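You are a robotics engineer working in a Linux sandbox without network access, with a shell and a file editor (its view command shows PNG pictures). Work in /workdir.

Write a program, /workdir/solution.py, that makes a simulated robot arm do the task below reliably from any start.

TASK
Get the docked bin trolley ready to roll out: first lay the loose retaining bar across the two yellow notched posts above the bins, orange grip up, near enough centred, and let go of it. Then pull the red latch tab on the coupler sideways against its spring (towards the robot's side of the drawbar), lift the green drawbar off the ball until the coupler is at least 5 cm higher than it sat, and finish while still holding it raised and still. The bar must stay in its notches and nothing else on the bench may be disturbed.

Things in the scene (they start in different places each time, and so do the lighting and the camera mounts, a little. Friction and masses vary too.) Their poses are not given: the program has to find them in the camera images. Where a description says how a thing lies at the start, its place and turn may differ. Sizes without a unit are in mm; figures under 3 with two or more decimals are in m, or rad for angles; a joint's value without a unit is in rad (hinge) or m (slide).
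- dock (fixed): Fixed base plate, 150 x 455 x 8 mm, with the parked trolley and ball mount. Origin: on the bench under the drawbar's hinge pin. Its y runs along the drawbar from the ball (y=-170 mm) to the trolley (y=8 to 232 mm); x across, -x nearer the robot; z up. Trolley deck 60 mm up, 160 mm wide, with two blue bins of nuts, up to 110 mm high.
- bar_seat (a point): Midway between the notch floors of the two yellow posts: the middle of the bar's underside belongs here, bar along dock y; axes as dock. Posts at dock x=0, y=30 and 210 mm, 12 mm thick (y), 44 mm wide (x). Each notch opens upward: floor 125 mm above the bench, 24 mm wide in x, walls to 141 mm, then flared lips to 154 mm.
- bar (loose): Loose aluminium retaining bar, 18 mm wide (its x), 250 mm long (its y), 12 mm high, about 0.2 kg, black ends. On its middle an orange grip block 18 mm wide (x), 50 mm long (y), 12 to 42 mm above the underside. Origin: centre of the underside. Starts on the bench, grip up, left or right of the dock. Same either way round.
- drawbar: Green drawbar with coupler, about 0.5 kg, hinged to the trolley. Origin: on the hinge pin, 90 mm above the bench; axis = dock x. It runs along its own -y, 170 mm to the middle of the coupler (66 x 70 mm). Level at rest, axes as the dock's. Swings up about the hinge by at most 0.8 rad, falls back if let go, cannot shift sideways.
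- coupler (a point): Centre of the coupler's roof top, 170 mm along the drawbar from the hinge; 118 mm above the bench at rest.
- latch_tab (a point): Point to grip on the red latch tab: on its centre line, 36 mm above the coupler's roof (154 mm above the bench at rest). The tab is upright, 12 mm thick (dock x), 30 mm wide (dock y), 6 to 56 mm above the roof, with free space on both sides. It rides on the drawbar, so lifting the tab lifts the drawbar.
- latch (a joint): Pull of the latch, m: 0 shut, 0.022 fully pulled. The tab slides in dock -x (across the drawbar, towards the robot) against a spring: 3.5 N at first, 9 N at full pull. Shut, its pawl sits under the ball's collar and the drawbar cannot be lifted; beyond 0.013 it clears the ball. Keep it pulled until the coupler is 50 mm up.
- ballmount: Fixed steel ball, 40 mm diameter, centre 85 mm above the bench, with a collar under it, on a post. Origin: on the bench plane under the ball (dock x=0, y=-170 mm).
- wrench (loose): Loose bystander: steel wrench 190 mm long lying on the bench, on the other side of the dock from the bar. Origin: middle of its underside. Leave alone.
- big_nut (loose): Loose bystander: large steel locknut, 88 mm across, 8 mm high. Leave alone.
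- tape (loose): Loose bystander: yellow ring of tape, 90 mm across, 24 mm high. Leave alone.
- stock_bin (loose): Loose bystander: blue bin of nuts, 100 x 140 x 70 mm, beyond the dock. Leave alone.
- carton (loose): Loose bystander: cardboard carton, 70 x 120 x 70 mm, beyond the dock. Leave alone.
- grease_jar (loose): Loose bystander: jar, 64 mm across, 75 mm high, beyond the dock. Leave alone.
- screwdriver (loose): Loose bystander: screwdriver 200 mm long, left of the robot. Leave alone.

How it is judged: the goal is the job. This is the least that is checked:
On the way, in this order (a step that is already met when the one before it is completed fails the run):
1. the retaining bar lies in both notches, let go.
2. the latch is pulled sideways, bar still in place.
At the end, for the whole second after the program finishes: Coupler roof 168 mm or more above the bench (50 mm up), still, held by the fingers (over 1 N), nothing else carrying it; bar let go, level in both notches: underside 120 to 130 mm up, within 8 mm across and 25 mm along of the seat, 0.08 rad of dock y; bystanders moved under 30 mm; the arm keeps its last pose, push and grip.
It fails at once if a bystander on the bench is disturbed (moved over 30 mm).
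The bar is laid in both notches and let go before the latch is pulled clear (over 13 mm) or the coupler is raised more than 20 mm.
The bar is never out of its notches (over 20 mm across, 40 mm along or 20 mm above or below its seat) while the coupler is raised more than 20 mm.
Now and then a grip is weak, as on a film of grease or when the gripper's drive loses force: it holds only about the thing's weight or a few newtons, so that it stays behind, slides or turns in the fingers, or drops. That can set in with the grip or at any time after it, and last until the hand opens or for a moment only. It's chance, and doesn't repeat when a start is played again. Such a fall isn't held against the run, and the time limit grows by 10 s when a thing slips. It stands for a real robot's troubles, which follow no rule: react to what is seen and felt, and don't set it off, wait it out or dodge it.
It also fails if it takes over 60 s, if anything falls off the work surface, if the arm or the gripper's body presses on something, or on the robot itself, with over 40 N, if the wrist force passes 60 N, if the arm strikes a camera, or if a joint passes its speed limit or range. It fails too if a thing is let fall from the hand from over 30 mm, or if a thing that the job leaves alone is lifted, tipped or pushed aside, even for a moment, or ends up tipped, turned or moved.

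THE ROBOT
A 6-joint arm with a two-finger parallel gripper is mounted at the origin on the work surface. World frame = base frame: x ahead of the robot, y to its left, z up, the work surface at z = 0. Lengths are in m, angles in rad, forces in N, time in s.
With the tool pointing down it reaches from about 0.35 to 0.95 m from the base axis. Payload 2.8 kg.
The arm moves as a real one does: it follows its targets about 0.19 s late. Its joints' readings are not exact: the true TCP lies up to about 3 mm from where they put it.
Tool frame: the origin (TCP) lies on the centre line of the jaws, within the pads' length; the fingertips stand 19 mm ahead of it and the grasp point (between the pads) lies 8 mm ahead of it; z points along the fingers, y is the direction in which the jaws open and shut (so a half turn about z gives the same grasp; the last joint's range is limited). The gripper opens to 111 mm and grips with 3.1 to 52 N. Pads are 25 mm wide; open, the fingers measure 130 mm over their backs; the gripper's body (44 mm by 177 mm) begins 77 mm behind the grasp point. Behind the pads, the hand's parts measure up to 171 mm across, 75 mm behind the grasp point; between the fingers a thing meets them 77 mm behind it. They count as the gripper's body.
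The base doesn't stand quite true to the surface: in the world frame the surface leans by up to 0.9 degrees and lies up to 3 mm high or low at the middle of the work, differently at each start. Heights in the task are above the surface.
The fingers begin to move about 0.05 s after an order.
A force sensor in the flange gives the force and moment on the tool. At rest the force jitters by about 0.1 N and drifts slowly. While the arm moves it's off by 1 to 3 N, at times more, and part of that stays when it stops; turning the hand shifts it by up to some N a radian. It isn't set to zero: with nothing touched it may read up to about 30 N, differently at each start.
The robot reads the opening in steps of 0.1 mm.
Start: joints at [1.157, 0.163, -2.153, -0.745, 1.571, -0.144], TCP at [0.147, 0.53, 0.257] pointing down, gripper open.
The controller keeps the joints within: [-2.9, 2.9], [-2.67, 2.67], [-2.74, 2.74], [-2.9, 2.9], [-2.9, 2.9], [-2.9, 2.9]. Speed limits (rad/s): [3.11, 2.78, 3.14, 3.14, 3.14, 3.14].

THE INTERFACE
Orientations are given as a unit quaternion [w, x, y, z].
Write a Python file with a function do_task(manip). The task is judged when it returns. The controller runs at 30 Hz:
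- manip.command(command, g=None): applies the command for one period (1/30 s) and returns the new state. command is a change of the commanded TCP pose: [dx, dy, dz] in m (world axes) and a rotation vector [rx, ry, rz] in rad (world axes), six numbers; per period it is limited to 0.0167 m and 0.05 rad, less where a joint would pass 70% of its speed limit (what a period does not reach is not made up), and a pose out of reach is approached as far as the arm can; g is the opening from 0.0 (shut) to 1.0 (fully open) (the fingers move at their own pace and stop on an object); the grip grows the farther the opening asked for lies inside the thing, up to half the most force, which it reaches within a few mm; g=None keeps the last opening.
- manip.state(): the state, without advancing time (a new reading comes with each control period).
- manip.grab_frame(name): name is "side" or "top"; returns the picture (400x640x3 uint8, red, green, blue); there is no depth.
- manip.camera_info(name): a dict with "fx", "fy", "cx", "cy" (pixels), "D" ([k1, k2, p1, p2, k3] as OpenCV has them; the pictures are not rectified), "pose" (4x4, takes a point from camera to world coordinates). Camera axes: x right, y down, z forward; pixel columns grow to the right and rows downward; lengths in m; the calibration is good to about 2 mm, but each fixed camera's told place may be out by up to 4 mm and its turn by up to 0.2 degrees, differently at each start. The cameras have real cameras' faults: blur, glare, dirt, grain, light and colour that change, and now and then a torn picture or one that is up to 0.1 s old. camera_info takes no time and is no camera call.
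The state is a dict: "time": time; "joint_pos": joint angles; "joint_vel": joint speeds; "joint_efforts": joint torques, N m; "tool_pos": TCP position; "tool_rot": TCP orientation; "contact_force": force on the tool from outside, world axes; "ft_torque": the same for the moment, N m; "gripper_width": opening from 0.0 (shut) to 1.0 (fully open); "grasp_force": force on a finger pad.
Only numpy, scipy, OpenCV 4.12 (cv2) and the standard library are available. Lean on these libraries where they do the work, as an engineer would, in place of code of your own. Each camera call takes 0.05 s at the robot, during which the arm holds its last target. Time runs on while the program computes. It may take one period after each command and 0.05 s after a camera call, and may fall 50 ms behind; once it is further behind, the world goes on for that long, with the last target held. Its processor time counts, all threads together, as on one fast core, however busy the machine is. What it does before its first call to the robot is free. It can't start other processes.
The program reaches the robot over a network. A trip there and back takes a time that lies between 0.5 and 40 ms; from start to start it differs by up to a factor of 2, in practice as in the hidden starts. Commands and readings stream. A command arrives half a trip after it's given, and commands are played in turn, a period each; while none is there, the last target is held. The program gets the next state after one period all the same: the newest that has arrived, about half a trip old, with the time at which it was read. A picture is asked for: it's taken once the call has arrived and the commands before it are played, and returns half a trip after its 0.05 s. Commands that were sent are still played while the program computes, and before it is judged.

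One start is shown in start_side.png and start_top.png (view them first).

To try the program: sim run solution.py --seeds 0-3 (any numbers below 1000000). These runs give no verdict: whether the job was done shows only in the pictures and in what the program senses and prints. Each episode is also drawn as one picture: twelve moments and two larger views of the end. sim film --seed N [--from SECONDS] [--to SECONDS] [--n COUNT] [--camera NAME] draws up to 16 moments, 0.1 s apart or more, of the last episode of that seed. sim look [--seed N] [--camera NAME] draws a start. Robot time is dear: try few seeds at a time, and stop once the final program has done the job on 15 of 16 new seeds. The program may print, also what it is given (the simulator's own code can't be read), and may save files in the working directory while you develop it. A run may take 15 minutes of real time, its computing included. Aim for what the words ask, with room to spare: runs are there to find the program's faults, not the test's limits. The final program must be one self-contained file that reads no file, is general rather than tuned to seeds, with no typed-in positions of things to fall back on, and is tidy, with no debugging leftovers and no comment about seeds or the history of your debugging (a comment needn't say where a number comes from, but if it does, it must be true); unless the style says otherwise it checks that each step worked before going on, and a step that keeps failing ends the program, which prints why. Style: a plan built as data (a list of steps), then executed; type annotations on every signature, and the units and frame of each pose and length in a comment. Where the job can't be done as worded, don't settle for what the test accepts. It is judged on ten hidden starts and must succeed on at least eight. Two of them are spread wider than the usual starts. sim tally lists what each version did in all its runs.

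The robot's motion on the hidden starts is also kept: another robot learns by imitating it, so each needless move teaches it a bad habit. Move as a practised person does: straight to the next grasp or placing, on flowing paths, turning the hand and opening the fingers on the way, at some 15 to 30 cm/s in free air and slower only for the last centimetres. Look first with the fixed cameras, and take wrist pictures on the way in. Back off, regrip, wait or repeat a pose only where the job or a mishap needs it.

View /workdir/start_side.png

View /workdir/start_top.png

```bash
cd /workdir; ls -la; sim --help; sim run --help; sim look --help; sim film --help; python3 -V; nproc
```

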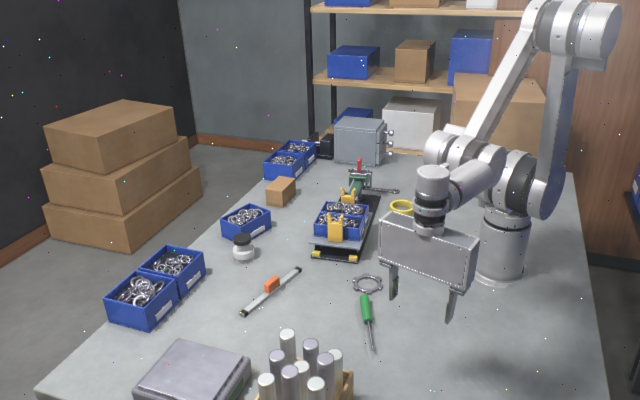

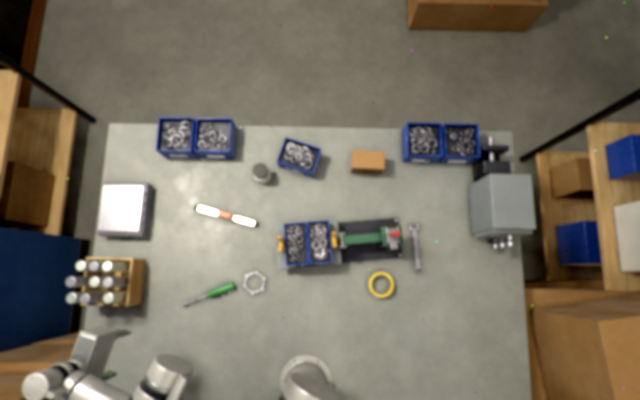

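```text
total 580
drwxr-xr-x  3 agent agent   4096 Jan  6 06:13 .
drwxr-xr-x 23 root  root    4096 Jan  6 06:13 ..
drwxr-xr-x  2 agent agent   4096 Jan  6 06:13 pics
-rw-r--r--  1 agent agent 280494 Jan  1  1970 start_side.png
-rw-r--r--  1 agent agent 295102 Jan  1  1970 start_top.png
usage: sim [-h] {run,look,film,tally} ...

positional arguments:
  {run,look,film,tally}

options:
  -h, --help            show this help message and exit
usage: sim run [-h] [--seeds SEEDS] [--film] program

positional arguments:
  program

options:
  -h, --help     show this help message and exit
  --seeds SEEDS
  --film
usage: sim look [-h] [--seed SEED] [--camera CAMERA]

options:
  -h, --help       show this help message and exit
  --seed SEED
  --camera CAMERA
usage: sim film [-h] [--seed SEED] [--from START] [--to STOP] [--n N]
                [--camera CAMERA]

options:
  -h, --help       show this help message and exit
  --seed SEED
  --from START
  --to STOP
  --n N
  --camera CAMERA
Python 3.13.15
4
```

```bash
cd /workdir; mkdir -p d; cat > cap.py <<'E'
import numpy as np, cv2, pickle, time, os
def do_task(m):
    s=m.state()
    info={n:m.camera_info(n) for n in ('side','top')}
    fr={n:[m.grab_frame(n) for _ in range(5)] for n in ('side','top')}
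    k=len([f for f in os.listdir('d') if f.endswith('.pkl')])
    pickle.dump((info,fr,s),open(f'd/c{k}.pkl','wb'))
    print(k,m.state()['time'])
    if k==0: print(s,info)
E
sim run cap.py --seeds 0-7; ls d pics; sim tally
```

```text
seed 0: ran (1.84 s)
  peaks (forces smoothed over 0.04 s; joint_speed as a share of its limit): {'wrist_N': 0.02, 'joint_speed': 0.0}
  printed:
    2 0.5417
seed 1: ran (1.83 s)
  peaks (forces smoothed over 0.04 s; joint_speed as a share of its limit): {'wrist_N': 0.02, 'joint_speed': 0.0}
  printed:
    3 0.5333
seed 2: ran (1.89 s, 0.06 s of it while the program computed)
  peaks (forces smoothed over 0.04 s; joint_speed as a share of its limit): {'wrist_N': 0.01, 'joint_speed': 0.0}
  printed:
    1 0.5917
seed 3: ran (1.89 s, 0.07 s of it while the program computed)
  peaks (forces smoothed over 0.04 s; joint_speed as a share of its limit): {'wrist_N': 0.02, 'joint_speed': 0.0}
  printed:
    0 0.5917
    {'time': 0.0, 'joint_pos': array([ 1.15660118,  0.16309202, -2.15383002, -0.74449139,  1.57082745,
           -0.14440066]), 'joint_vel': array([-1.09101805e-03,  1.24840525e-03, -4.15215592e-05,  1.42948597e-03,
           -4.66342855e-04, -1.30150677e-03]), 'joint_efforts': array([ 3.41443056e-01, -2.31380474e+01,  1.65274167e+01, -4.35509471e+00,
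            9.57406247e-03, -1.06339437e-03]), 'tool_pos': array([0.14641969, 0.52971404, 0.25682965]), 'tool_rot': array([ 3.82523931e-04,  7.95780292e-01,  6.05584890e-01, -7.22265194e-04]), 'contact_force': array([2.55949185, 0.2197275 , 0.68830221]), 'ft_torque': array([ 0.00303005, -0.03462275, -0.01416708]), 'grasp_force': 0.0, 'gripper_width': 1.0001441961067052} {'side': {'fx': 505.22222222222223, 'fy': 504.7888888888889, 'cx': 319.55555555555554, 'cy': 195.2111111111111, 'D': array([0., 0., 0., 0., 0.]), 'pose': array([[-0.9315303 , -0.15848052,  0.32731518,  0.01141175],
           [-0.36362109,  0.41968417, -0.83165191,  1.32455666],
           [-0.00556838, -0.89372765, -0.44857538,  0.87233985],
           [ 0.        ,  0.        ,  0.        ,  1.        ]])}, 'top': {'fx': 337.14285714285717, 'fy': 337.14285714285717, 'cx': 324.3571428571429, 'cy': 218.07142857142858, 'D': array([-0.015,  0.   ,  0.   ,  0.   ,  0.   ]), 'pose': array([[ 0.02330688, -0.98887066,  0.14694083,  0.37825552],
           [-0.99965421, -0.02126199,  0.01547194, -0.0410882 ],
           [-0.0121755 , -0.14725062, -0.98902427,  1.26135551],
           [ 0.        ,  0.        ,  0.        ,  1.        ]])}}
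seed 4: ran (1.88 s, 0.06 s of it while the program computed)
  peaks (forces smoothed over 0.04 s; joint_speed as a share of its limit): {'wrist_N': 0.02, 'joint_speed': 0.0}
  printed:
    6 0.5833
seed 5: ran (1.82 s)
  peaks (forces smoothed over 0.04 s; joint_speed as a share of its limit): {'wrist_N': 0.02, 'joint_speed': 0.0}
  printed:
    4 0.525
seed 6: ran (1.96 s, 0.12 s of it while the program computed)
  peaks (forces smoothed over 0.04 s; joint_speed as a share of its limit): {'wrist_N': 0.02, 'joint_speed': 0.0}
  printed:
    5 0.6583
seed 7: ran (1.85 s)
  peaks (forces smoothed over 0.04 s; joint_speed as a share of its limit): {'wrist_N': 0.02, 'joint_speed': 0.0}
  printed:
    7 0.55
8 run
d:
c0.pkl
c1.pkl
c2.pkl
c3.pkl
c4.pkl
c5.pkl
c6.pkl
c7.pkl

pics:
version 1, cap.py: 8 runs, on seeds 0-7; peak wrist force 0 N, highest fall 0 mm, largest shift of a thing to be left alone 0 mm
The program as it stands hasn't run.
```

```bash
cd /workdir; cat > v.py <<'E'
import pickle,numpy as np,cv2
T=[];S=[]
for k in range(8):
    info,fr,s=pickle.load(open(f'd/c{k}.pkl','rb'))
    print(k,info['top']['pose'][:3,3].round(3),info['side']['pose'][:3,3].round(3))
    t=np.median(fr['top'],0).astype(np.uint8); sd=np.median(fr['side'],0).astype(np.uint8)
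    T.append(cv2.resize(t[130:330,150:490],None,fx=2.5,fy=2.5,interpolation=cv2.INTER_CUBIC))
    S.append(cv2.resize(sd[120:340,210:450],None,fx=2,fy=2,interpolation=cv2.INTER_CUBIC))
cv2.imwrite('T.png',np.vstack([np.hstack(T[i:i+2]) for i in range(0,8,2)])[...,::-1])
cv2.imwrite('S.png',np.vstack([np.hstack(S[i:i+4]) for i in range(0,8,4)])[...,::-1])
E
python3 v.py
```

View /workdir/T.png

View /workdir/S.png

```text
0 [ 0.378 -0.041  1.261] [0.011 1.325 0.872]
1 [ 0.38  -0.032  1.264] [0.038 1.314 0.925]
2 [ 0.389 -0.057  1.242] [0.045 1.299 0.891]
3 [ 0.39  -0.036  1.264] [0.055 1.322 0.896]
4 [ 0.383 -0.04   1.253] [0.029 1.306 0.912]
5 [ 0.425 -0.054  1.258] [0.055 1.303 0.9  ]
6 [ 0.386 -0.046  1.271] [0.068 1.297 0.91 ]
7 [ 0.363 -0.06   1.245] [0.021 1.29  0.91 ]
```

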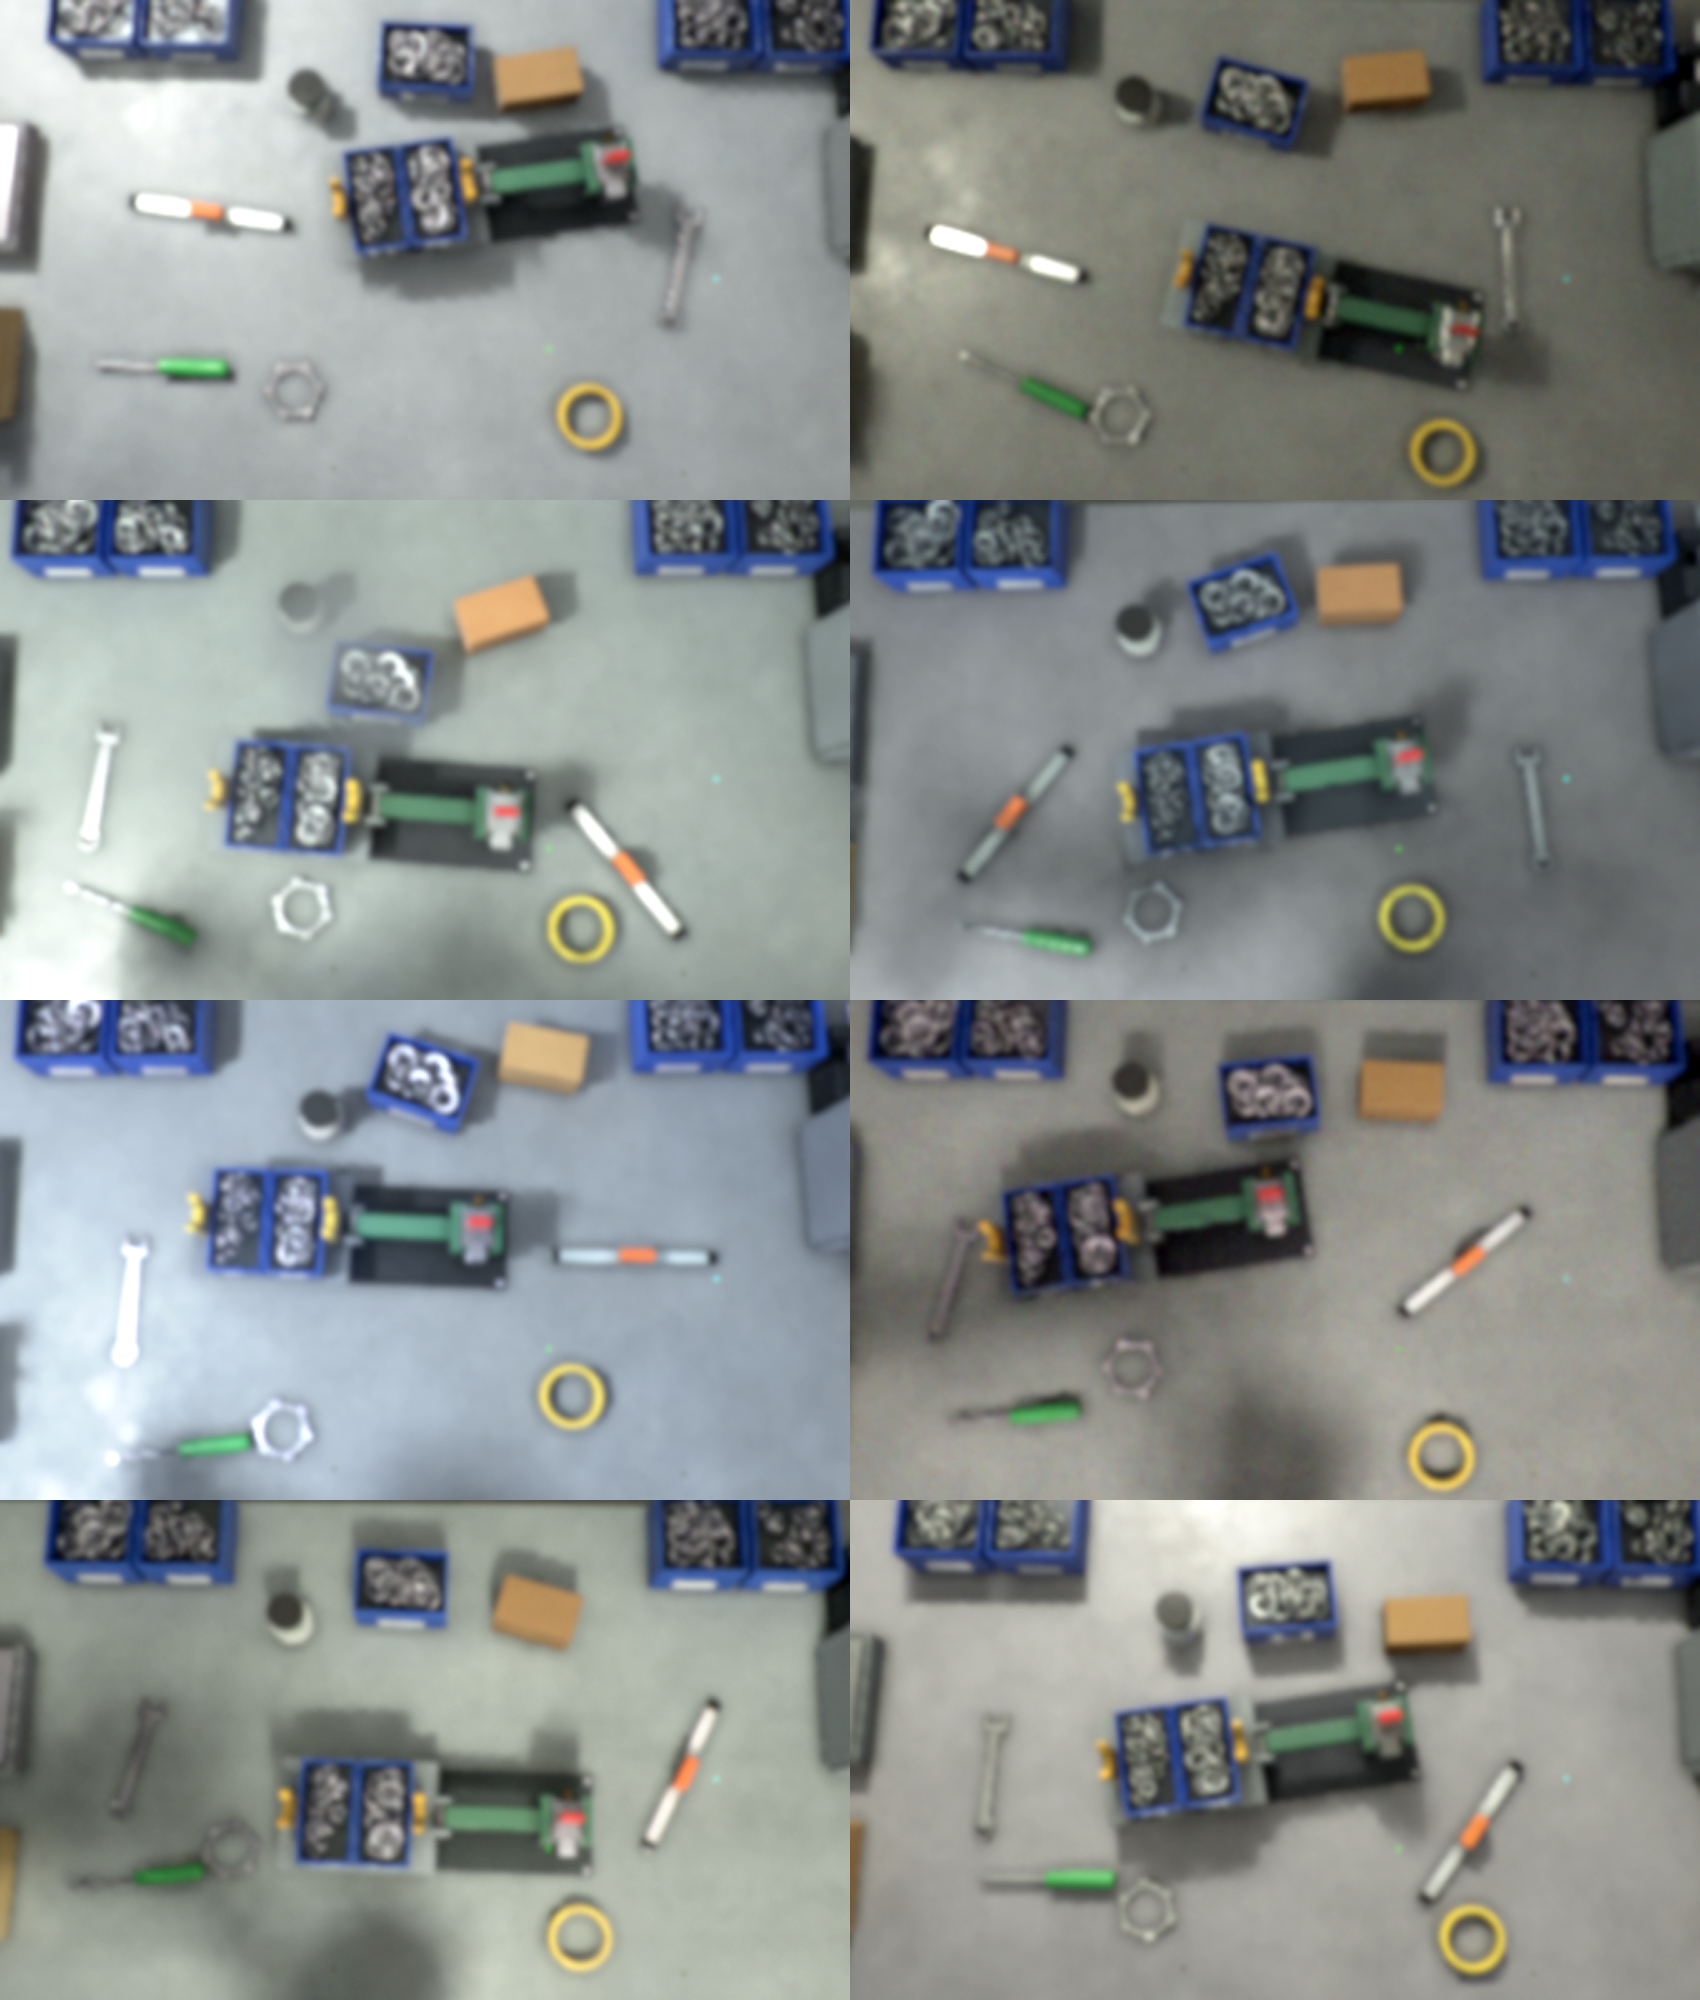

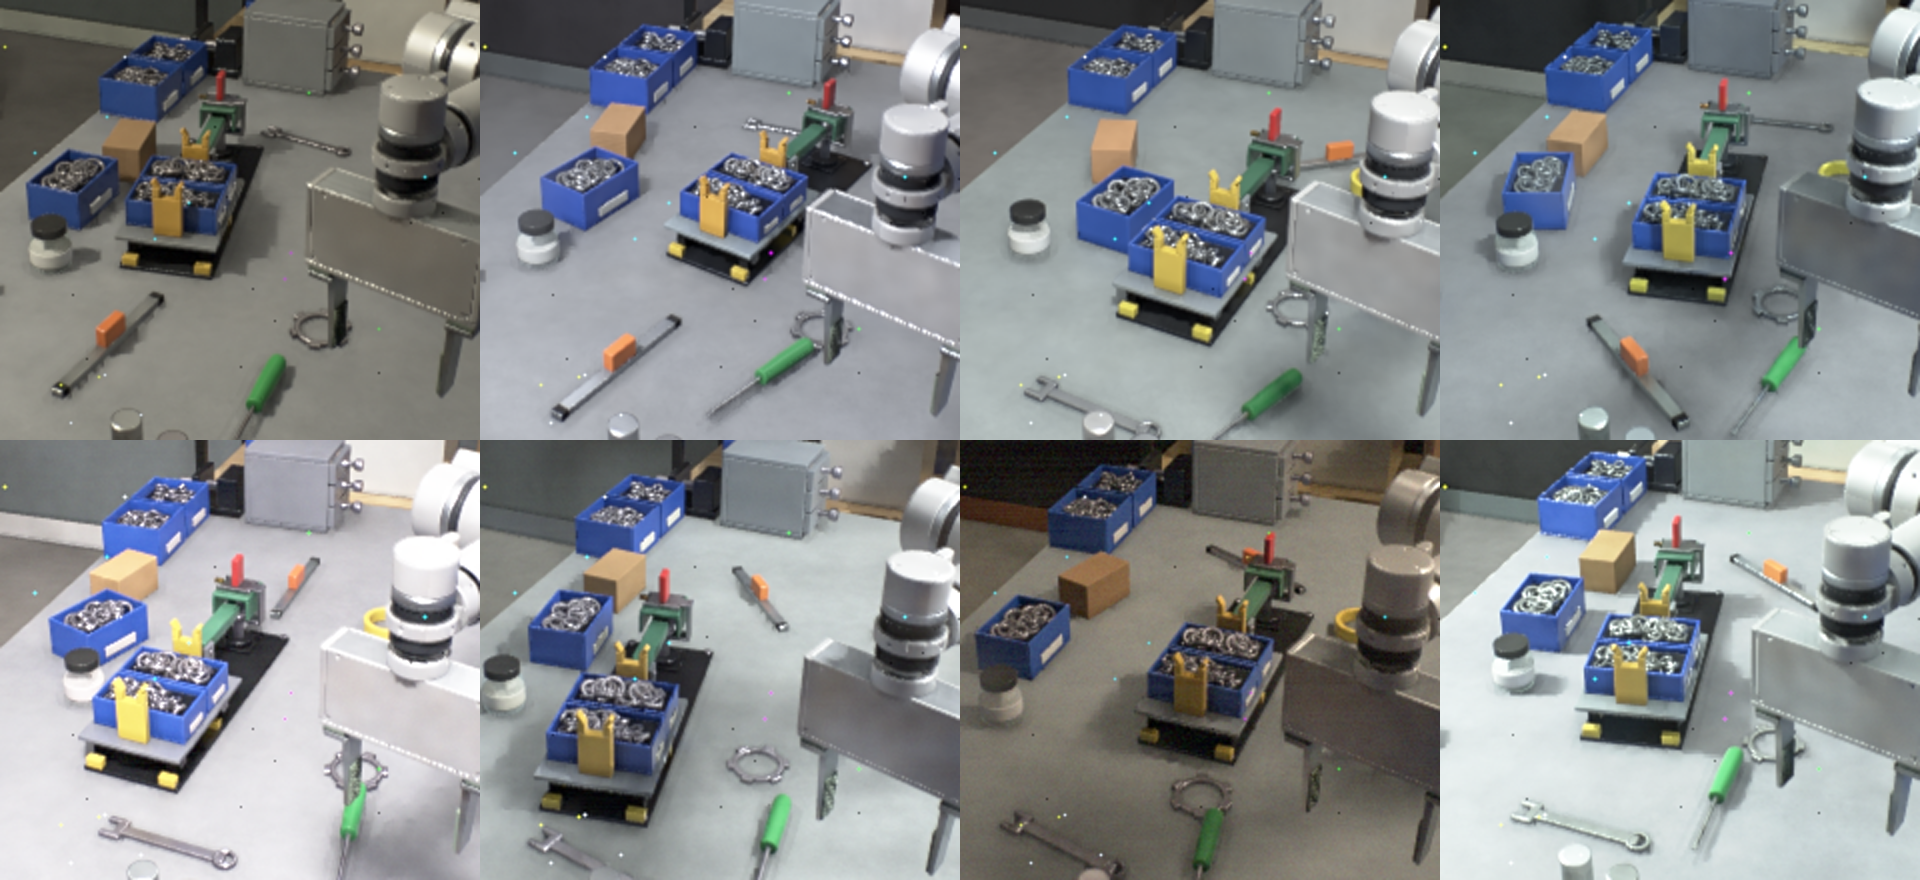

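```bash
cd /workdir; cat > v2.py <<'E'
import pickle,numpy as np,cv2
o=[]
for k,(x,y),(a,b) in [(2,(275,160),(228,218)),(4,(245,165),(218,185))]:
    info,fr,s=pickle.load(open(f'd/c{k}.pkl','rb'))
    t=np.median(fr['top'],0).astype(np.uint8); sd=np.median(fr['side'],0).astype(np.uint8)
    o.append(np.hstack([cv2.resize(sd[y:y+135,x:x+120],None,fx=6,fy=6,interpolation=cv2.INTER_CUBIC),cv2.resize(t[b-20:b+115,a:a+180],None,fx=6,fy=6,interpolation=cv2.INTER_CUBIC)]))
cv2.imwrite('Z.png',np.vstack(o)[...,::-1])
E
python3 v2.py; sim look --seed 0; sim look --seed 0 --camera foo; ls pics
```

View /workdir/Z.png

```text
picture: /workdir/pics/look_1.png
look_1.png
refused: cameras: side, top
```

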